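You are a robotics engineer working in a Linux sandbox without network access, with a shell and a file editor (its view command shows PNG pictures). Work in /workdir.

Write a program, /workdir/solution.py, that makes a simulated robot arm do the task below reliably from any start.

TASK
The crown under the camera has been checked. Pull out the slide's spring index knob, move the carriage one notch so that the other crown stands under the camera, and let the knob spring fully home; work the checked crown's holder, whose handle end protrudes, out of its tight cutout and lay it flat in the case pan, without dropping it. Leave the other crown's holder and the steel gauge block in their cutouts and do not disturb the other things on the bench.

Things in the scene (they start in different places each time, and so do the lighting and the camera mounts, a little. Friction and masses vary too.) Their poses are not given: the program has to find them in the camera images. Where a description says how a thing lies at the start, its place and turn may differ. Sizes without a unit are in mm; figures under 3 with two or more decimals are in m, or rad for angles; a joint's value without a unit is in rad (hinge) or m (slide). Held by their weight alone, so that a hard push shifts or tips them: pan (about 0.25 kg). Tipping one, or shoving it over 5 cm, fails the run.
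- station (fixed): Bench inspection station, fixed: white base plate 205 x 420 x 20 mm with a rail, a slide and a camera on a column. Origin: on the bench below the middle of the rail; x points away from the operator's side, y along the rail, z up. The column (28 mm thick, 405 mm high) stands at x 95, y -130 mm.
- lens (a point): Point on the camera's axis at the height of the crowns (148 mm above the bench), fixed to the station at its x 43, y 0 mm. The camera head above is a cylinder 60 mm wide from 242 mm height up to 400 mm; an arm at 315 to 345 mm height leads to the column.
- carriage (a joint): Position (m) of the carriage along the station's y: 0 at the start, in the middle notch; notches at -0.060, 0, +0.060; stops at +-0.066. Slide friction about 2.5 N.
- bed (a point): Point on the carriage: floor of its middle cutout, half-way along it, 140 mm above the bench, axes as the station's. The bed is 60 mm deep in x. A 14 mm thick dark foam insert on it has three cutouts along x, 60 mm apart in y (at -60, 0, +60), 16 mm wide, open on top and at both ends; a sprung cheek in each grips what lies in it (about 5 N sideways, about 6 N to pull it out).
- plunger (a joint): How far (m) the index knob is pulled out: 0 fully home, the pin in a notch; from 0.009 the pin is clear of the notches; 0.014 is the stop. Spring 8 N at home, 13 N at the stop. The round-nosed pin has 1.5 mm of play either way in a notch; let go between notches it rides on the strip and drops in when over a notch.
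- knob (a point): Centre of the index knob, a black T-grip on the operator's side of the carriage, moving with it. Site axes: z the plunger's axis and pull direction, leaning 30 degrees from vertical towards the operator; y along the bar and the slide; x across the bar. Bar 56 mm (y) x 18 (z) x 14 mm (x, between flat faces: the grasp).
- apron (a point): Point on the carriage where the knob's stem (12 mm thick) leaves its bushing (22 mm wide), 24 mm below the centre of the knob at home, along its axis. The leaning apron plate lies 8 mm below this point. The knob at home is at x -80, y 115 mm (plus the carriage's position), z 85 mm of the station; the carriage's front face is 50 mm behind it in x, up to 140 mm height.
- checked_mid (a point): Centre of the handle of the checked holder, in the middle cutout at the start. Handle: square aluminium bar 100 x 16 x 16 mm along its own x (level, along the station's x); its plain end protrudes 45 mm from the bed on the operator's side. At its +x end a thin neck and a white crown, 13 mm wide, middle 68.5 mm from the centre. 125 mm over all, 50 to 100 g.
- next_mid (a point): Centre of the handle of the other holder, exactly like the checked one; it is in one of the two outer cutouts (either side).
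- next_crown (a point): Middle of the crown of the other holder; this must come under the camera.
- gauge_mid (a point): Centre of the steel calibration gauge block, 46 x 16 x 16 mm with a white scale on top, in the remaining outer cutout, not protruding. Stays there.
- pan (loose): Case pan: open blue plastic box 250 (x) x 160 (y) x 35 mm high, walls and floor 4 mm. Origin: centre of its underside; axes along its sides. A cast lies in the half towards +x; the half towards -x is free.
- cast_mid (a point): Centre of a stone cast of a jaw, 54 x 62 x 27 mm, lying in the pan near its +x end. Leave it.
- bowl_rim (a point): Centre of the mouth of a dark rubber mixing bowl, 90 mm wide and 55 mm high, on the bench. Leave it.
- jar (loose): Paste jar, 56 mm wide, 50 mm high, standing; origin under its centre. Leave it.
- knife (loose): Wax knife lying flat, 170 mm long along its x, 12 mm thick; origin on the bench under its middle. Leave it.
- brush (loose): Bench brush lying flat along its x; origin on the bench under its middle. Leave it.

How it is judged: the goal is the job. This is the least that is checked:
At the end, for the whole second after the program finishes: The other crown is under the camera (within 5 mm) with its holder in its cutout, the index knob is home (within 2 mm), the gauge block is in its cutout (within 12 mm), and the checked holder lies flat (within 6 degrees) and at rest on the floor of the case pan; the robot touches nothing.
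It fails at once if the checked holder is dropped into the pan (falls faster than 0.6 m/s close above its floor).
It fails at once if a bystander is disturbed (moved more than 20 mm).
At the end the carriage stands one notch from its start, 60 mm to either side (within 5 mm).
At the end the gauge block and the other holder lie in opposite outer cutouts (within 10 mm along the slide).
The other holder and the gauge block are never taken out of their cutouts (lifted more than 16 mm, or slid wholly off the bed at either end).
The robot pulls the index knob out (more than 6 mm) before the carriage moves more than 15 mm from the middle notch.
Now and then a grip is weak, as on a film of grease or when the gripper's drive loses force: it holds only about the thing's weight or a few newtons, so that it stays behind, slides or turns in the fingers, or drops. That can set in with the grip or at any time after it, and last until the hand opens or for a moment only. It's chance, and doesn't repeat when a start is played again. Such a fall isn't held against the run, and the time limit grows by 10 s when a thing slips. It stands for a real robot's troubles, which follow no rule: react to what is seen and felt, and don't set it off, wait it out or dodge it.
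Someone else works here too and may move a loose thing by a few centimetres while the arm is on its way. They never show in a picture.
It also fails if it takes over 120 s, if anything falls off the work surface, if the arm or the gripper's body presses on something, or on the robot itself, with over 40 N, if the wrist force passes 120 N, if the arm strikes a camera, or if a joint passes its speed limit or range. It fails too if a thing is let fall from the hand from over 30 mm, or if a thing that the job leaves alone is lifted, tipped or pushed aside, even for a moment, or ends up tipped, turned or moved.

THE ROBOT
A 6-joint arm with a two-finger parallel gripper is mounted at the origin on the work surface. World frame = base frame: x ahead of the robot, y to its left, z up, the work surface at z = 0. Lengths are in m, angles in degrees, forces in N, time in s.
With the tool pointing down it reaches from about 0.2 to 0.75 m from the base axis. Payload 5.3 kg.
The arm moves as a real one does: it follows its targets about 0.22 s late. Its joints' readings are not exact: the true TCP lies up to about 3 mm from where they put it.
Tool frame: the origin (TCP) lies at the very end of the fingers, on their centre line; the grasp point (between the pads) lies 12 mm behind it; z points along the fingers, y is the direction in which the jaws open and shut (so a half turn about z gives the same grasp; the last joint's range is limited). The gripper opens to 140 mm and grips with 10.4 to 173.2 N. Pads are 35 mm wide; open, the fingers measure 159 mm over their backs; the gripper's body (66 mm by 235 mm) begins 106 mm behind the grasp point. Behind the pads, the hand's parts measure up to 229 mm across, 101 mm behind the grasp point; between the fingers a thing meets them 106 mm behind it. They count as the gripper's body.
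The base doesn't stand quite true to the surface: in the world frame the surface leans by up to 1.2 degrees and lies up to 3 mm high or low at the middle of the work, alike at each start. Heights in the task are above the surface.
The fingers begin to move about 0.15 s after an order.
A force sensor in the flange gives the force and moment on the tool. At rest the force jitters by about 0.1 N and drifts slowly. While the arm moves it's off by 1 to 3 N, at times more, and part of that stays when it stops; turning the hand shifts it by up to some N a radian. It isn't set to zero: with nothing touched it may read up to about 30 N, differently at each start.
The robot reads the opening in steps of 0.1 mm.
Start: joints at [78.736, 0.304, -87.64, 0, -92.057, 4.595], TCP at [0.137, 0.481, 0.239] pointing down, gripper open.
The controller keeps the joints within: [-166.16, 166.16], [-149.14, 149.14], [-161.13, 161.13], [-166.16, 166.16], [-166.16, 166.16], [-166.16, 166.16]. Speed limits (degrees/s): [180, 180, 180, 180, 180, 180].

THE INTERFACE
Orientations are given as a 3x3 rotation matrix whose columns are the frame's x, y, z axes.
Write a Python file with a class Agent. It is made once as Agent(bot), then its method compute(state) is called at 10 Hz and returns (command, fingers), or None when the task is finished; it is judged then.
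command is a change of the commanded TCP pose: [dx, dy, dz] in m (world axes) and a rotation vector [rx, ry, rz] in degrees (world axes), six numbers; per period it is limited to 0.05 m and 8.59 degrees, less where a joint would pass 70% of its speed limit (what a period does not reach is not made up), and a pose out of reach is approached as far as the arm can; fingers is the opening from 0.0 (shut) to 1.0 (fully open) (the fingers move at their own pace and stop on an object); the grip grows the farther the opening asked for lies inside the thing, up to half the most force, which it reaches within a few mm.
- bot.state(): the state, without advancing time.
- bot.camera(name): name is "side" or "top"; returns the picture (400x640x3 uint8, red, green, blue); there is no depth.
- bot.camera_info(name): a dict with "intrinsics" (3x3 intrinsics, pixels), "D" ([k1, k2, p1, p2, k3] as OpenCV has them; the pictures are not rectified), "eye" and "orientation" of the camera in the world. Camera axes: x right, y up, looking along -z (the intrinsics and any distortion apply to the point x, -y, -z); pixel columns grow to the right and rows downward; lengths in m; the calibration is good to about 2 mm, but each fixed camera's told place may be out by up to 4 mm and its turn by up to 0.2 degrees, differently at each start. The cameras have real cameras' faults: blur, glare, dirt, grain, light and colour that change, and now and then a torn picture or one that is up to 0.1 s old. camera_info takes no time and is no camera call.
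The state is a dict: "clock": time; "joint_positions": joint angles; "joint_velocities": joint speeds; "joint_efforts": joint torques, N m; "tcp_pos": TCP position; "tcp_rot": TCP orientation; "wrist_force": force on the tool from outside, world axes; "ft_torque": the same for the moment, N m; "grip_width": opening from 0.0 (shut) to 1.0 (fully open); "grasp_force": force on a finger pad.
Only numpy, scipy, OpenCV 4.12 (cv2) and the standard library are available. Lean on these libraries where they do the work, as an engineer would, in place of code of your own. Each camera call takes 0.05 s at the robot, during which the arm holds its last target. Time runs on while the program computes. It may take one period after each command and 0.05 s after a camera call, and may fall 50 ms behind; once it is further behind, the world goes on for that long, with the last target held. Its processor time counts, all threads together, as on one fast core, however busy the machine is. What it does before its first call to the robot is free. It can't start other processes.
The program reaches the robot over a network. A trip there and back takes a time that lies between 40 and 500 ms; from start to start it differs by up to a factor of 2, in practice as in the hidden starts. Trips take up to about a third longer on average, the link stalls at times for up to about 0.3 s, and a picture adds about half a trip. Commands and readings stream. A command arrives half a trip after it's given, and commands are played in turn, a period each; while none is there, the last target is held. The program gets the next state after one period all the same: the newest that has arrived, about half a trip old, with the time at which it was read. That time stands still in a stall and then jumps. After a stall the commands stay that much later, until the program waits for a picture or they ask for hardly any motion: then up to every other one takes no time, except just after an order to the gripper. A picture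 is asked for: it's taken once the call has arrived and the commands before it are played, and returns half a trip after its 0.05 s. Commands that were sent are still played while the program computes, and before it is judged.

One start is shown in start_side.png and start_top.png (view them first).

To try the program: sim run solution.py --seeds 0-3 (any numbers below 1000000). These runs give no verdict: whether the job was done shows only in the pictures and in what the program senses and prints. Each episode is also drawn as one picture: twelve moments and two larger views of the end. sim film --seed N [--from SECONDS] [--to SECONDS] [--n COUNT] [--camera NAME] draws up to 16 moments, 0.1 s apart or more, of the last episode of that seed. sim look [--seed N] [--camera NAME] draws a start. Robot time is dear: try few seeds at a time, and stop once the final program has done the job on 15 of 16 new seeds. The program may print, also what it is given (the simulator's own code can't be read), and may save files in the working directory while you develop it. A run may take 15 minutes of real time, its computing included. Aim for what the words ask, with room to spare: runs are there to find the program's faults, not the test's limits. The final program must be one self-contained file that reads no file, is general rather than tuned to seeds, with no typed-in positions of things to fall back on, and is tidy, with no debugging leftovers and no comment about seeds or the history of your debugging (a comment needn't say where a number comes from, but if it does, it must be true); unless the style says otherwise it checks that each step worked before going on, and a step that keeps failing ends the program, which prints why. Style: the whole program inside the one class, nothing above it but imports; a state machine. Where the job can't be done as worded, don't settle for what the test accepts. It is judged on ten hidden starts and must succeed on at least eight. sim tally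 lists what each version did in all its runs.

View /workdir/start_side.png

View /workdir/start_top.png

```bash
cd /workdir; ls -la; sim --help; nproc; python3 -c "import cv2,scipy,sys;print(cv2.__version__,scipy.__version__,sys.version)"; pip list 2>/dev/null
```

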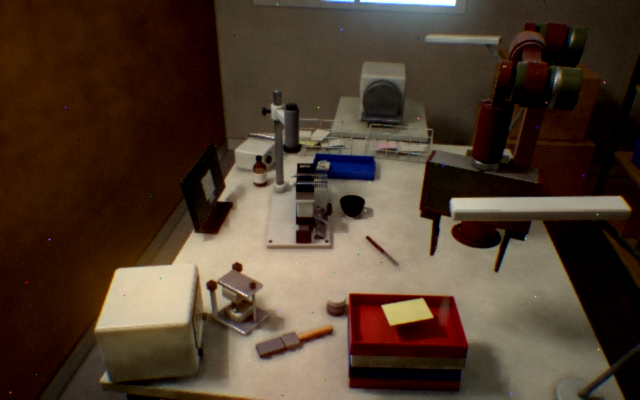

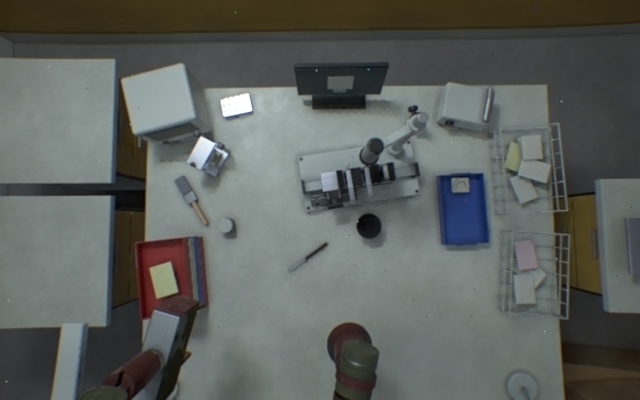

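```text
total 592
drwxr-xr-x  3 agent agent   4096 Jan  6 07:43 .
drwxr-xr-x 23 root  root    4096 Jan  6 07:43 ..
drwxr-xr-x  2 agent agent   4096 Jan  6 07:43 pics
-rw-r--r--  1 agent agent 341475 Jan  1  1970 start_side.png
-rw-r--r--  1 agent agent 249399 Jan  1  1970 start_top.png
usage: sim [-h] {run,look,film,tally} ...

positional arguments:
  {run,look,film,tally}

options:
  -h, --help            show this help message and exit
4
4.12.0 1.16.1 3.13.15 (main, Aug  5 2026, 12:25:43) [GCC 15.3.0]
```

```bash
cd /workdir; sim run --help; sim look --help; sim film --help; sim tally --help; ls pics; python3 -c "import matplotlib" ; python3 -c "
import cv2
a=cv2.imread('start_top.png');b=cv2.imread('start_side.png');print(a.shape)
cv2.imwrite('/tmp/a.png',cv2.resize(a[95:255,280:500],None,fx=6,fy=6,interpolation=cv2.INTER_CUBIC))
cv2.imwrite('/tmp/b.png',cv2.resize(b[80:260,230:400],None,fx=6,fy=6,interpolation=cv2.INTER_CUBIC))"
```

View /tmp/a.png

View /tmp/b.png

```text
usage: sim run [-h] [--seeds SEEDS] [--film] program

positional arguments:
  program

options:
  -h, --help     show this help message and exit
  --seeds SEEDS
  --film
usage: sim look [-h] [--seed SEED] [--camera CAMERA]

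options:
  -h, --help       show this help message and exit
  --seed SEED
  --camera CAMERA
usage: sim film [-h] [--seed SEED] [--from START] [--to STOP] [--n N]
                [--camera CAMERA]

options:
  -h, --help       show this help message and exit
  --seed SEED
  --from START
  --to STOP
  --n N
  --camera CAMERA
usage: sim tally [-h] [program]

positional arguments:
  program

options:
  -h, --help  show this help message and exit
(400, 640, 3)
Traceback (most recent call last):
  File "<string>", line 1, in <module>
    import matplotlib
ModuleNotFoundError: No module named 'matplotlib'
```

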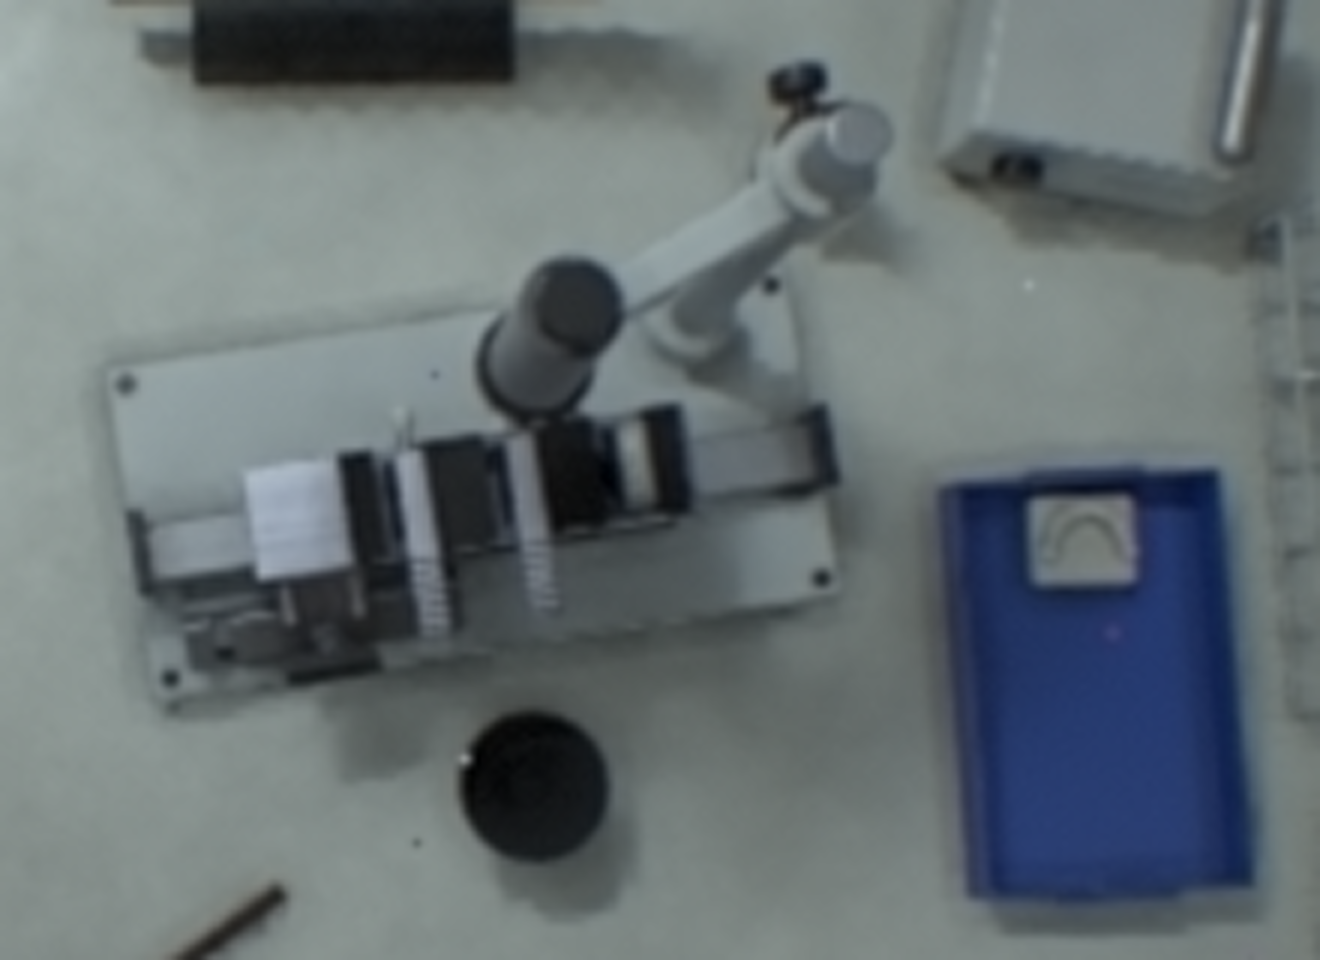

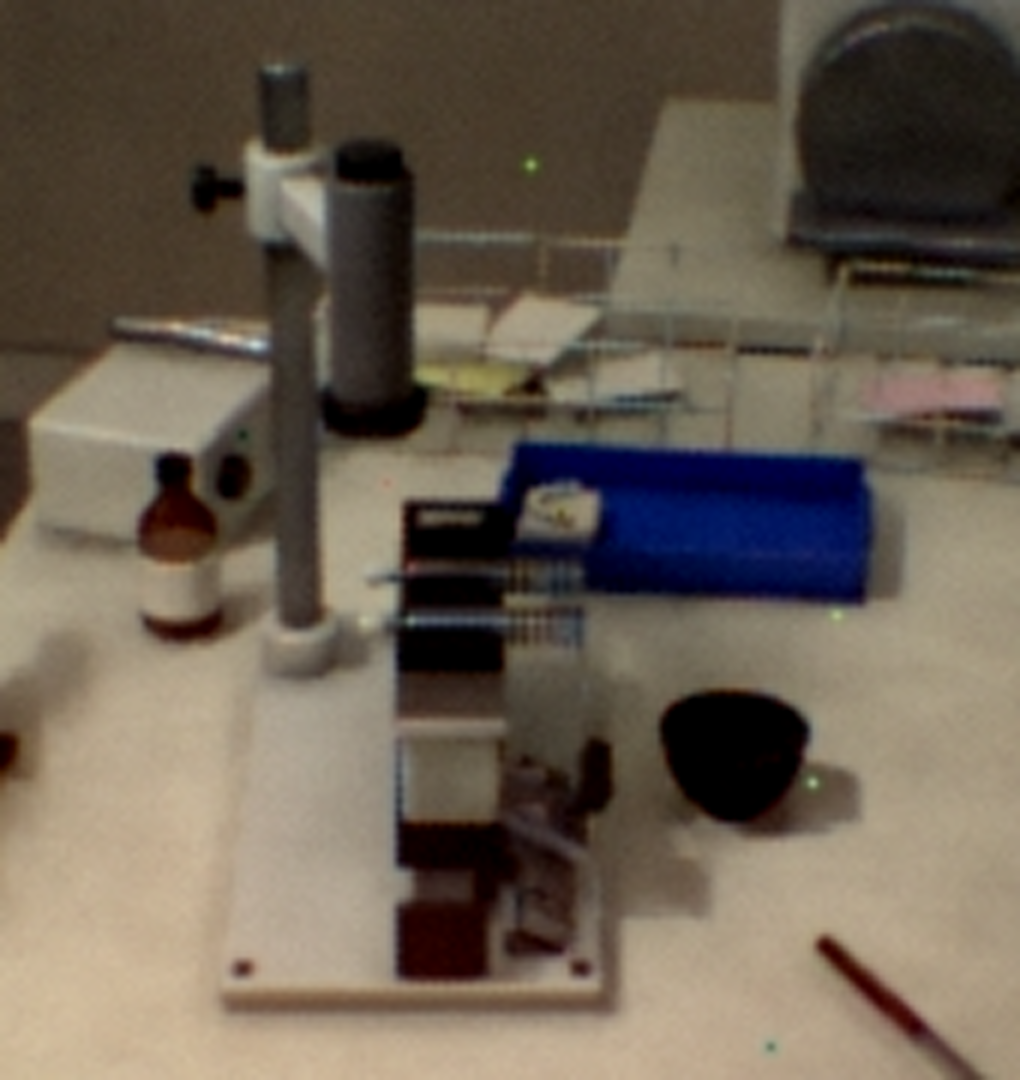

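```bash
cd /workdir; mkdir -p dev data; cat > dev/grab.py <<'E'
import numpy as np, pickle, time, os
class Agent:
    def __init__(s,bot):
        s.bot=bot
    def compute(s,st):
        d={'state':st}
        for c in('top','side'):
            d[c+'_info']=s.bot.camera_info(c)
            d[c]=[]
            for i in range(5):
                d[c].append(s.bot.camera(c)); print(c,s.bot.state()['clock'])
        print(st,d['top_info'],d['side_info'])
        n='/workdir/data/g_%d.pkl'%time.time_ns()
        pickle.dump(d,open(n,'wb')); print(n)
        return None
E
time sim run dev/grab.py --seeds 0-1; ls data pics; time sim look --seed 2
```

```text
seed 0: ran (6.21 s)
  peaks (forces smoothed over 0.04 s; joint_speed as a share of its limit): {'wrist_N': 0.08, 'joint_speed': 0.0}
  printed:
    top 0.3417
    top 0.8583
    top 1.3083
    top 1.8167
    top 2.2333
    side 2.7917
    side 3.275
    side 3.775
    side 4.2417
    side 4.7
    {'clock': 0.0, 'joint_positions': array([ 7.87357033e+01,  3.20366521e-01, -8.76753798e+01,  1.00837232e-02,
           -9.20572326e+01,  4.59339482e+00]), 'joint_velocities': array([ 0.01409235, -0.01446477, -0.04531972, -0.03743142, -0.04003718,
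           -0.02428217]), 'joint_efforts': array([-4.77957193e-01, -2.81588327e+01,  2.83683303e+01, -2.26724754e+00,
            1.85094678e-02,  1.41500747e-03]), 'tcp_pos': array([0.13649941, 0.48074016, 0.23804297]), 'tcp_rot': array([[ 2.73242808e-01,  9.61945031e-01, -3.53110641e-04],
           [ 9.61944641e-01, -2.73243018e-01, -8.72489535e-04],
           [-9.35771990e-04, -1.01271398e-04, -9.99999557e-01]]), 'wrist_force': array([  8.63212034,  16.71760453, -28.01006699]), 'ft_torque': array([ 0.43021581, -0.5294469 , -0.18287933]), 'grasp_force': 0.0, 'grip_width': 0.9996008553100499} {'intrinsics': array([[355.48888889,   0.        , 319.5       ],
           [  0.        , 355.48888889, 199.5       ],
           [  0.        ,   0.        ,   1.        ]]), 'D': array([-0.05,  0.06,  0.  ,  0.  ,  0.  ]), 'eye': array([0.44695208, 0.10174011, 1.28001893]), 'orientation': array([[-0.00584768,  0.99793046, -0.06403591],
           [-0.9999534 , -0.00534364,  0.00803958],
           [ 0.00768076,  0.06407994,  0.99791521]])} {'intrinsics': array([[507.77777778,   0.        , 325.94444444],
           [  0.        , 507.77777778, 210.83333333],
           [  0.        ,   0.        ,   1.        ]]), 'D': array([-0.0038,  0.    ,  0.    ,  0.    ,  0.    ]), 'eye': array([0.37917416, 1.4945278 , 0.9187783 ]), 'orientation': array([[-0.99202109,  0.08936546, -0.08892673],
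           [-0.12159672, -0.49195808,  0.86208555],
           [ 0.03329245,  0.86602024,  0.49889934]])}
    /workdir/data/g_1799221516402831823.pkl
seed 1: ran (4.88 s)
  peaks (forces smoothed over 0.04 s; joint_speed as a share of its limit): {'wrist_N': 0.08, 'joint_speed': 0.0}
  printed:
    top 0.2667
    top 0.5833
    top 0.925
    top 1.2667
    top 1.6833
    side 2.025
    side 2.3917
    side 2.7417
    side 3.125
    side 3.4833
    {'clock': 0.0, 'joint_positions': array([ 7.87365104e+01,  3.21106153e-01, -8.76765053e+01,  9.28038250e-03,
           -9.20570046e+01,  4.59552954e+00]), 'joint_velocities': array([-0.02700441,  0.01450558, -0.03655449, -0.01517088,  0.07432226,
            0.0275725 ]), 'joint_efforts': array([-4.77133655e-01, -2.81638126e+01,  2.83702099e+01, -2.26668356e+00,
            2.27060326e-02,  3.43244956e-03]), 'tcp_pos': array([0.13649725, 0.48073445, 0.23802756]), 'tcp_rot': array([[ 2.73265578e-01,  9.61938566e-01, -3.44937423e-04],
           [ 9.61938146e-01, -2.73265783e-01, -9.03254792e-04],
           [-9.63135215e-04, -8.49800216e-05, -9.99999533e-01]]), 'wrist_force': array([  2.52452367, -15.8470668 ,  -7.22033782]), 'ft_torque': array([-0.17893954,  0.05486377, -0.17544587]), 'grasp_force': 0.0, 'grip_width': 0.9996008553100499} {'intrinsics': array([[355.48888889,   0.        , 319.5       ],
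           [  0.        , 355.48888889, 199.5       ],
           [  0.        ,   0.        ,   1.        ]]), 'D': array([-0.05,  0.06,  0.  ,  0.  ,  0.  ]), 'eye': array([0.43142096, 0.11136634, 1.30352884]), 'orientation': array([[-0.02048714,  0.99717099, -0.07232075],
           [-0.99977449, -0.02002871,  0.00705842],
           [ 0.00558996,  0.07244904,  0.99735645]])} {'intrinsics': array([[507.77777778,   0.        , 325.94444444],
           [  0.        , 507.77777778, 210.83333333],
           [  0.        ,   0.        ,   1.        ]]), 'D': array([-0.0038,  0.    ,  0.    ,  0.    ,  0.    ]), 'eye': array([0.37858044, 1.50948629, 0.93396264]), 'orientation': array([[-0.99512164,  0.04712525, -0.08667252],
           [-0.09861175, -0.50130581,  0.8596326 ],
           [-0.00293903,  0.86398594,  0.50350736]])}
    /workdir/data/g_1799221515647571182.pkl
2 run
data:
g_1799221515647571182.pkl
g_1799221516402831823.pkl

pics:
picture: /workdir/pics/look_1.png

real	0m7.767s
user	0m0.023s
sys	0m0.007s

real	0m1.834s
user	0m0.023s
sys	0m0.004s
```

```bash
cd /workdir; sed -i 's/; print(c,s.bot.state.*//; s/print(st,d.*/pass/; s/range(5)/range(3)/' dev/grab.py; sim run dev/grab.py --seeds 2-15 | grep -E "seed|pkl" > data/log; cat data/log
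mv data/g_1799221516402831823.pkl data/s0.pkl; mv data/g_1799221515647571182.pkl data/s1.pkl
python3 - <<'E'
import re,os
s=None
for l in open('data/log'):
    m=re.match(r'seed (\d+)',l)
    if m:s=m[1]
    else: os.rename(l.strip(),f'data/s{s}.pkl')
import pickle,cv2,numpy as np
for c,sl in(('top',np.s_[50:330,180:560]),('side',np.s_[50:330,140:520])):
    ims=[np.median(pickle.load(open(f'data/s{i}.pkl','rb'))[c],0).astype(np.uint8)[sl][...,::-1] for i in range(16)]
    cv2.imwrite(f'/tmp/{c}.png',np.vstack([np.hstack(ims[i*4:i*4+4]) for i in range(4)]))
E
```

View /tmp/top.png

View /tmp/side.png

View /workdir/pics/look_1.png

```text
seed 2: ran (4.63 s)
    /workdir/data/g_1799221541341101250.pkl
seed 3: ran (4.84 s)
    /workdir/data/g_1799221542086291493.pkl
seed 4: ran (3.67 s)
    /workdir/data/g_1799221541579323450.pkl
seed 5: ran (3.9 s)
    /workdir/data/g_1799221542567286717.pkl
seed 6: ran (3.93 s)
    /workdir/data/g_1799221548016548484.pkl
seed 7: ran (4.23 s)
    /workdir/data/g_1799221548886706537.pkl
seed 8: ran (4.47 s)
    /workdir/data/g_1799221549056705178.pkl
seed 9: ran (4.81 s)
    /workdir/data/g_1799221550262558731.pkl
seed 10: ran (3.54 s)
    /workdir/data/g_1799221555218741616.pkl
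seed 11: ran (4.47 s)
    /workdir/data/g_1799221556575546686.pkl
seed 12: ran (5.11 s)
    /workdir/data/g_1799221557057421931.pkl
seed 13: ran (3.86 s)
    /workdir/data/g_1799221556982962258.pkl
seed 14: ran (4.12 s)
    /workdir/data/g_1799221560616401497.pkl
seed 15: ran (4.02 s)
    /workdir/data/g_1799221561813850683.pkl
```

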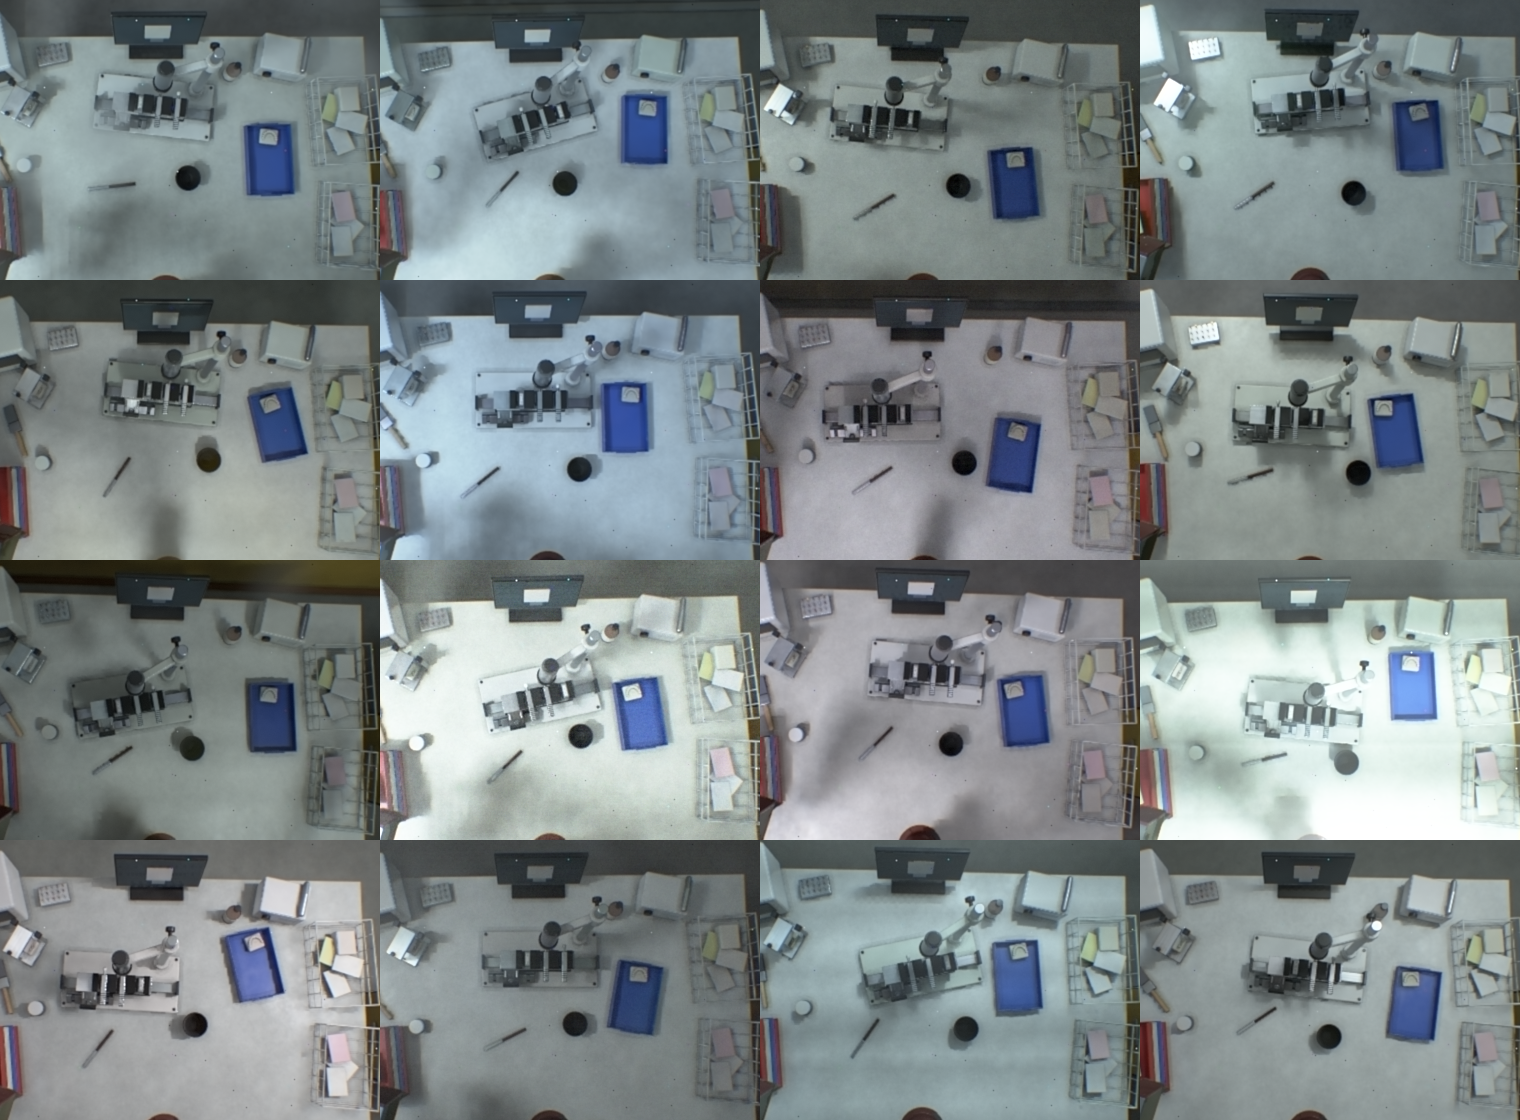

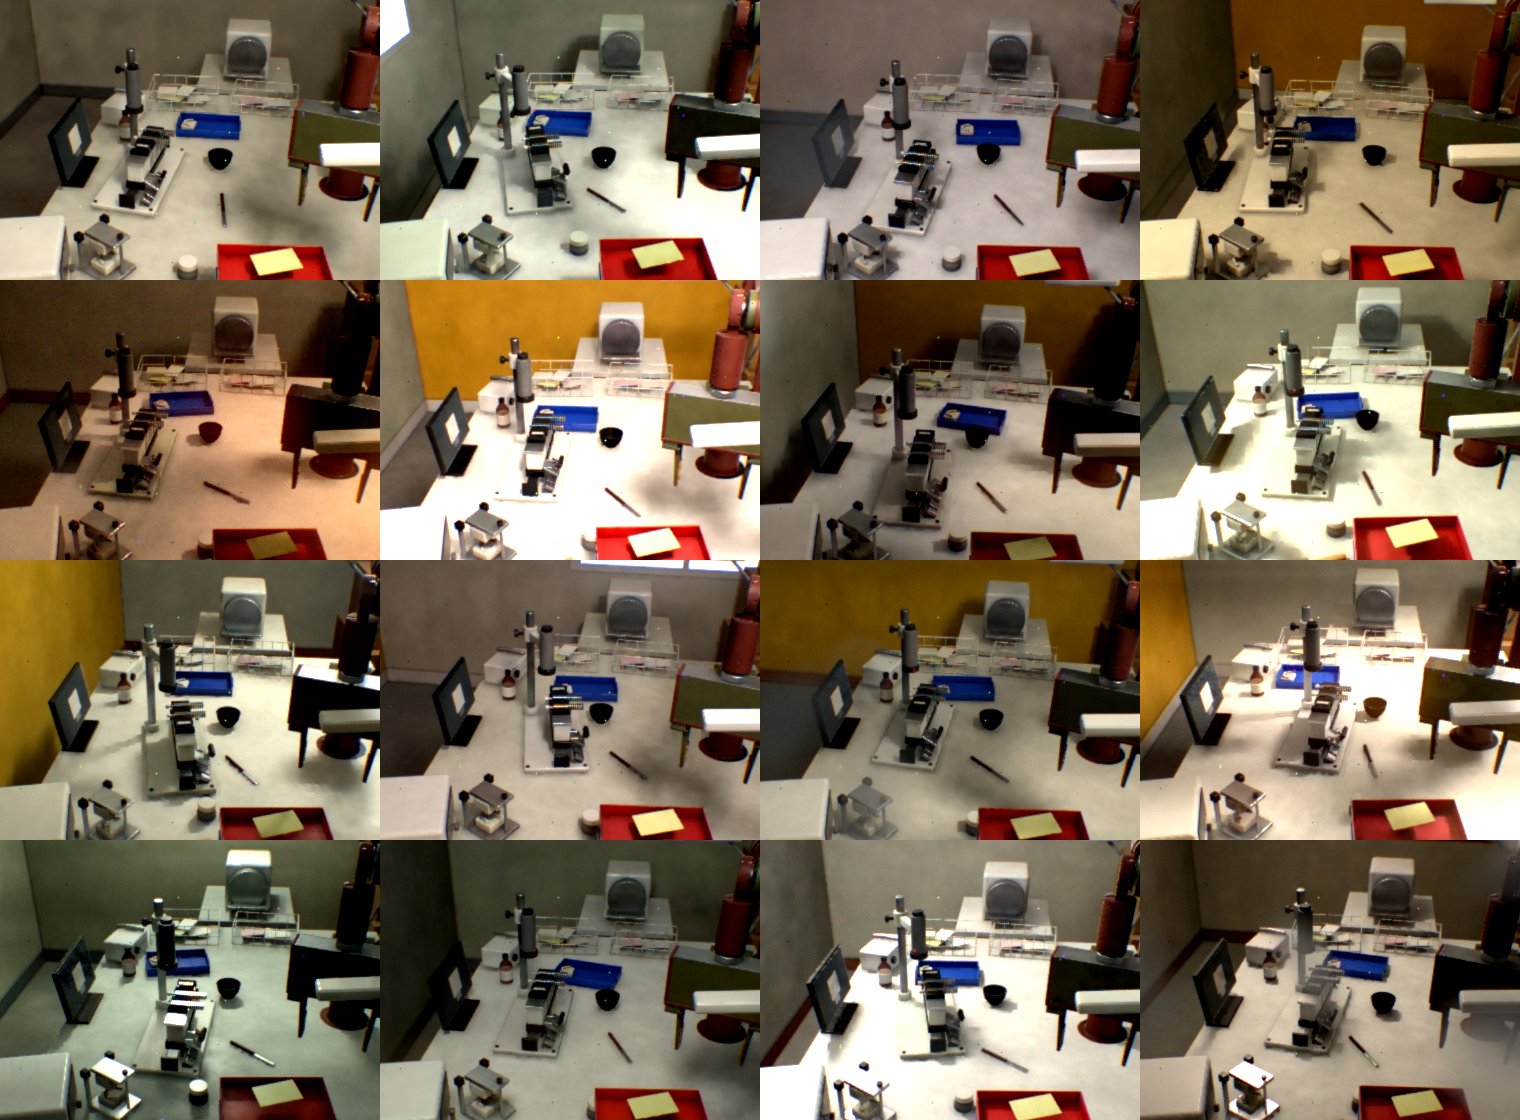

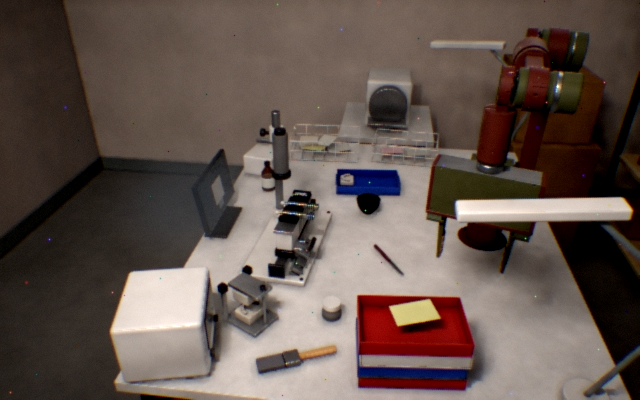

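```bash
cd /workdir; cat > dev/u.py <<'E'
import numpy as np,cv2,pickle
def load(i):
    d=pickle.load(open(f'/workdir/data/s{i}.pkl','rb'))
    for c in('top','side'): d[c+'m']=np.median(d[c],0).astype(np.float32)
    return d
def proj(info,P):
    q=(np.asarray(P)-info['eye'])@info['orientation']
    x=q[...,0]/-q[...,2]; y=q[...,1]/q[...,2]
    r=x*x+y*y; k=1+info['D'][0]*r+info['D'][1]*r*r; K=info['intrinsics']
    return np.stack([K[0,0]*x*k+K[0,2],K[1,1]*y*k+K[1,2]],-1)
def W(pose,P):
    c,s=np.cos(pose[3]),np.sin(pose[3])
    return np.asarray(P)@np.array([[c,s,0],[-s,c,0],[0,0,1]])+pose[:3]
def rect(im,info,pose,z,xr,yr,st):
    X,Y=np.meshgrid(np.arange(xr[1],xr[0],-st),np.arange(yr[1],yr[0],-st),indexing='ij')
    uv=proj(info,W(pose,np.stack([X,Y,X*0+z],-1))).astype(np.float32)
    return cv2.remap(im,uv[...,0],uv[...,1],cv2.INTER_CUBIC)
def samp(im,uv):
    from scipy.ndimage import map_coordinates as m
    return m(im,[uv[...,1],uv[...,0]],order=1,mode='nearest')
E
cat > dev/a.py <<'E'
from u import *
d=load(5);o=[]
for z in(.02,.154):
    r=rect(d['topm'],d['top_info'],np.zeros(4),z,(.40,.75),(-.25,.35),.0005)
    o.append(r)
cv2.imwrite('/tmp/a.png',np.vstack(o)[...,::-1])
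E
cd dev; python3 a.py
```

View /tmp/a.png

```text
[ WARN:0@0.181] global loadsave.cpp:1063 imwrite_ Unsupported depth image for selected encoder is fallbacked to CV_8U.
```

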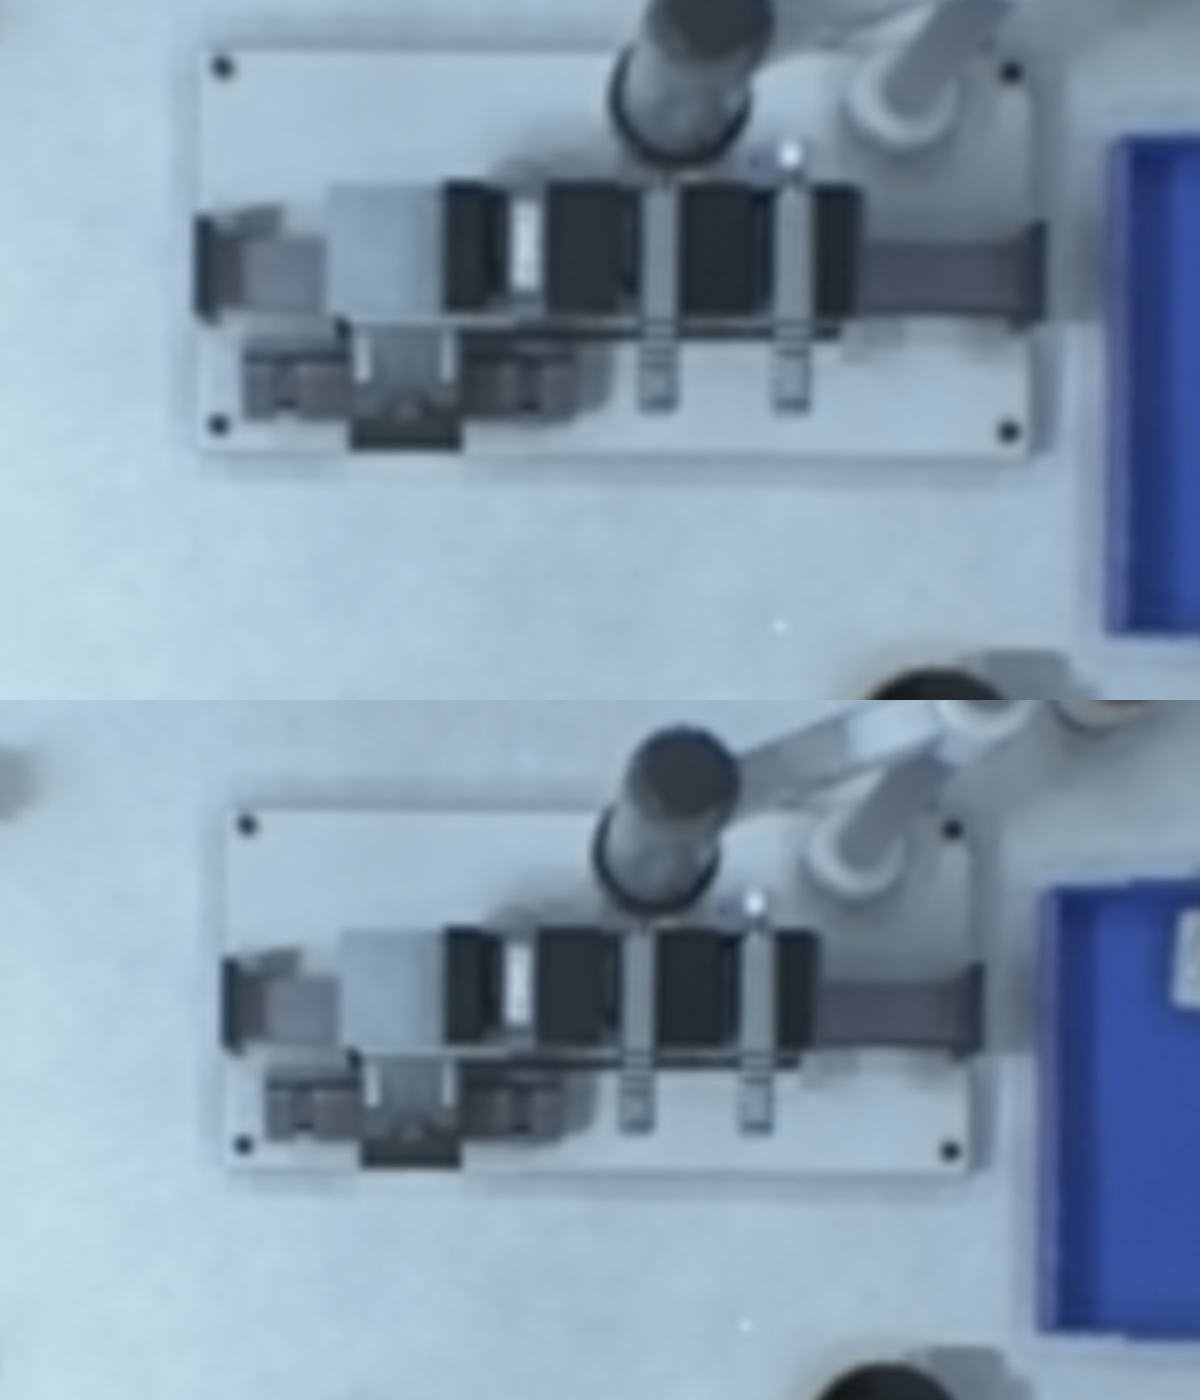

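```bash
cd /workdir/dev; cat > a.py <<'E'
from u import *
from scipy.optimize import minimize
from scipy.ndimage import gaussian_filter as gf
def coarse(d):
    g=np.log(d['topm'].mean(2)+8)
    best=(-9,)
    st=.002
    X,Y=np.meshgrid(np.arange(.044,-.0441,-st),np.arange(.12,-.1201,-st),indexing='ij')
    T=((abs(X)<.0301)&(abs(Y)<.092)&(abs(abs(Y)-.06)>.008)&(abs(Y)>.008)).astype(np.float32)
    T=-gf(T,1)
    for a in np.radians(np.arange(-30,31,3)):
        p=np.array([.55,.05,0,a])
        r=rect(g,d['top_info'],p,.154,(-.3,.3),(-.4,.4),st)
        m=cv2.matchTemplate(r,T,cv2.TM_CCOEFF_NORMED)
        i,j=np.unravel_index(m.argmax(),m.shape)
        if m.max()>best[0]: best=(m.max(),np.r_[W(p,[.3-.044-i*st,.4-.12-j*st,0]),a])
    return best
S=np.array([[x,y,.021] for x in(-.069,.110) for y in(-.197,.197)])
acc={};poses=[]
for i in range(16):
    d=load(i);sc,p=coarse(d)
    g=np.log(d['topm'].mean(2)+8); b=gf(g,.8)-gf(g,2.5)
    f=lambda q:samp(b,proj(d['top_info'],W(p+q*[.001,.001,0,.005],S))).sum(-1)
    G=np.array([[x,y,0,a] for x in range(-8,9,2) for y in range(-8,9,2) for a in range(-14,15,2)],float)
    q=min(G,key=f); r=minimize(f,q,method='Powell'); p2=p+r.x*[.001,.001,0,.005]
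    print(i,round(sc,2),p2.round(4),r.x.round(1),samp(b,proj(d['top_info'],W(p2,S))).round(2))
    poses.append(p2)
    for z in(.021,.09,.154):
        r=rect(g,d['top_info'],p2,z,(-.12,.14),(-.25,.25),.0005); acc.setdefault(z,[]).append(r-np.percentile(r,80))
np.save('poses',poses)
o=[]
for z in acc:
    im=np.clip(np.exp(np.mean(acc[z],0))*220,0,255).astype(np.uint8); im=cv2.cvtColor(im,8)
    for x in range(-100,140,20):
        cv2.putText(im,str(x),(0,(140-x)*2),0,.4,(0,0,255))
        for y in range(-240,250,20): im[(140-x)*2-1:(140-x)*2+1,(250-y)*2-1:(250-y)*2+1]=(0,0,255) if x and y else (0,255,0)
    o.append(im)
cv2.imwrite('/tmp/a.png',np.vstack(o))
E
python3 a.py
```

View /tmp/a.png

```text
0 0.87 [ 0.6648  0.0427  0.     -0.1193] [ 0.2 12.7  0.  -2.9] [-0.32 -0.09 -0.27 -0.41]
1 0.85 [0.6169 0.0393 0.     0.2617] [-5.8 13.3  0.  -0. ] [-0.33 -0.36 -0.3  -0.4 ]
2 0.84 [ 0.6279  0.1314  0.     -0.0848] [ 4.1 10.7  0.   4. ] [-0.37 -0.27 -0.4  -0.47]
3 0.78 [0.6669 0.011  0.     0.1143] [-1.  11.   0.   1.9] [-0.44 -0.32 -0.36 -0.32]
4 0.8 [ 0.651   0.0387  0.     -0.0899] [-2.9 13.7  0.   3. ] [-0.43 -0.38 -0.37 -0.36]
5 0.83 [ 0.6047  0.0427  0.     -0.01  ] [-1.3 12.7  0.  -2. ] [-0.37 -0.38 -0.39 -0.36]
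6 0.84 [0.5727 0.1555 0.     0.0271] [-3.3 11.5  0.   5.4] [-0.41 -0.43 -0.38 -0.42]
7 0.76 [ 0.56    0.078   0.     -0.0295] [ 6.  12.   0.  -5.9] [-0.41 -0.27 -0.44 -0.38]
8 0.85 [0.5309 0.1083 0.     0.1989] [-5.2 12.2  0.  -2.1] [-0.39 -0.46 -0.36 -0.44]
9 0.81 [0.5685 0.0214 0.     0.1893] [-0.4 12.4  0.  -4. ] [-0.29 -0.32 -0.38 -0.39]
10 0.85 [ 0.6203 -0.0039  0.     -0.0587] [-1.2 11.9  0.   9.2] [-0.31 -0.34 -0.33 -0.39]
11 0.85 [ 0.5013  0.0299  0.     -0.1048] [ 0.8 10.9  0.  -0. ] [-0.25 -0.28 -0.2  -0.32]
12 0.8 [ 0.5342  0.1652  0.     -0.0525] [ 2.8 12.1  0.  -0. ] [-0.39 -0.29 -0.37 -0.44]
13 0.84 [ 0.6174  0.0313  0.     -0.01  ] [ 3.4 11.3  0.  -2. ] [-0.38 -0.23 -0.32 -0.28]
14 0.71 [0.5709 0.015  0.     0.2284] [-0.3 13.1  0.  -6.7] [-0.28 -0.31 -0.14 -0.42]
15 0.7 [ 0.5731  0.0211  0.     -0.1028] [ 1.4 13.   0.  10.9] [-0.23 -0.43 -0.17 -0.32]
```

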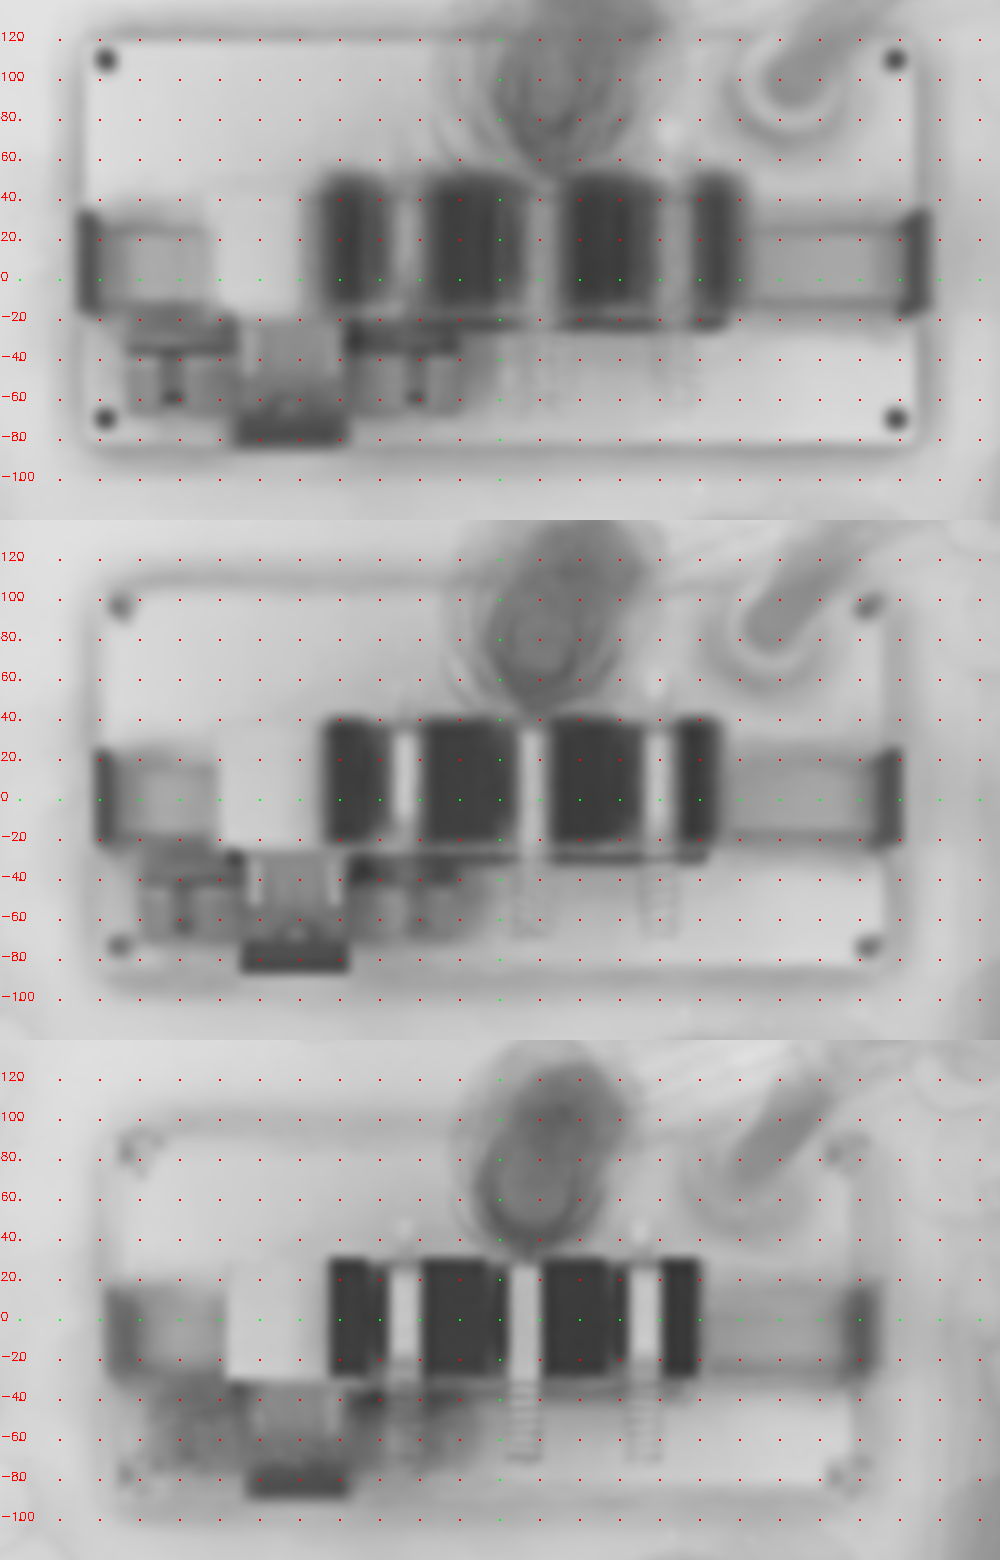

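```bash
cd /workdir/dev; cat > b.py <<'E'
from u import *
P=np.load('poses.npy')
for c,z in(('top',.156),('side',.152)):
  o=[]
  for i in range(16):
    d=load(i);p=P[i].copy();p[:3]=W(p,[0,-.0125,0])
    r=rect(d[c+'m'],d[c+'_info'],p,z,(-.1,.07),(-.11,.11),.0006)
    r=(r/np.percentile(r,97)).clip(0,1)**.8*255
    o.append(r.astype(np.uint8)[...,::-1])
  cv2.imwrite(f'/tmp/{c}.png',np.vstack([np.hstack(o[i*4:i*4+4]) for i in range(4)]))
E
python3 b.py
```

View /tmp/top.png

View /tmp/side.png

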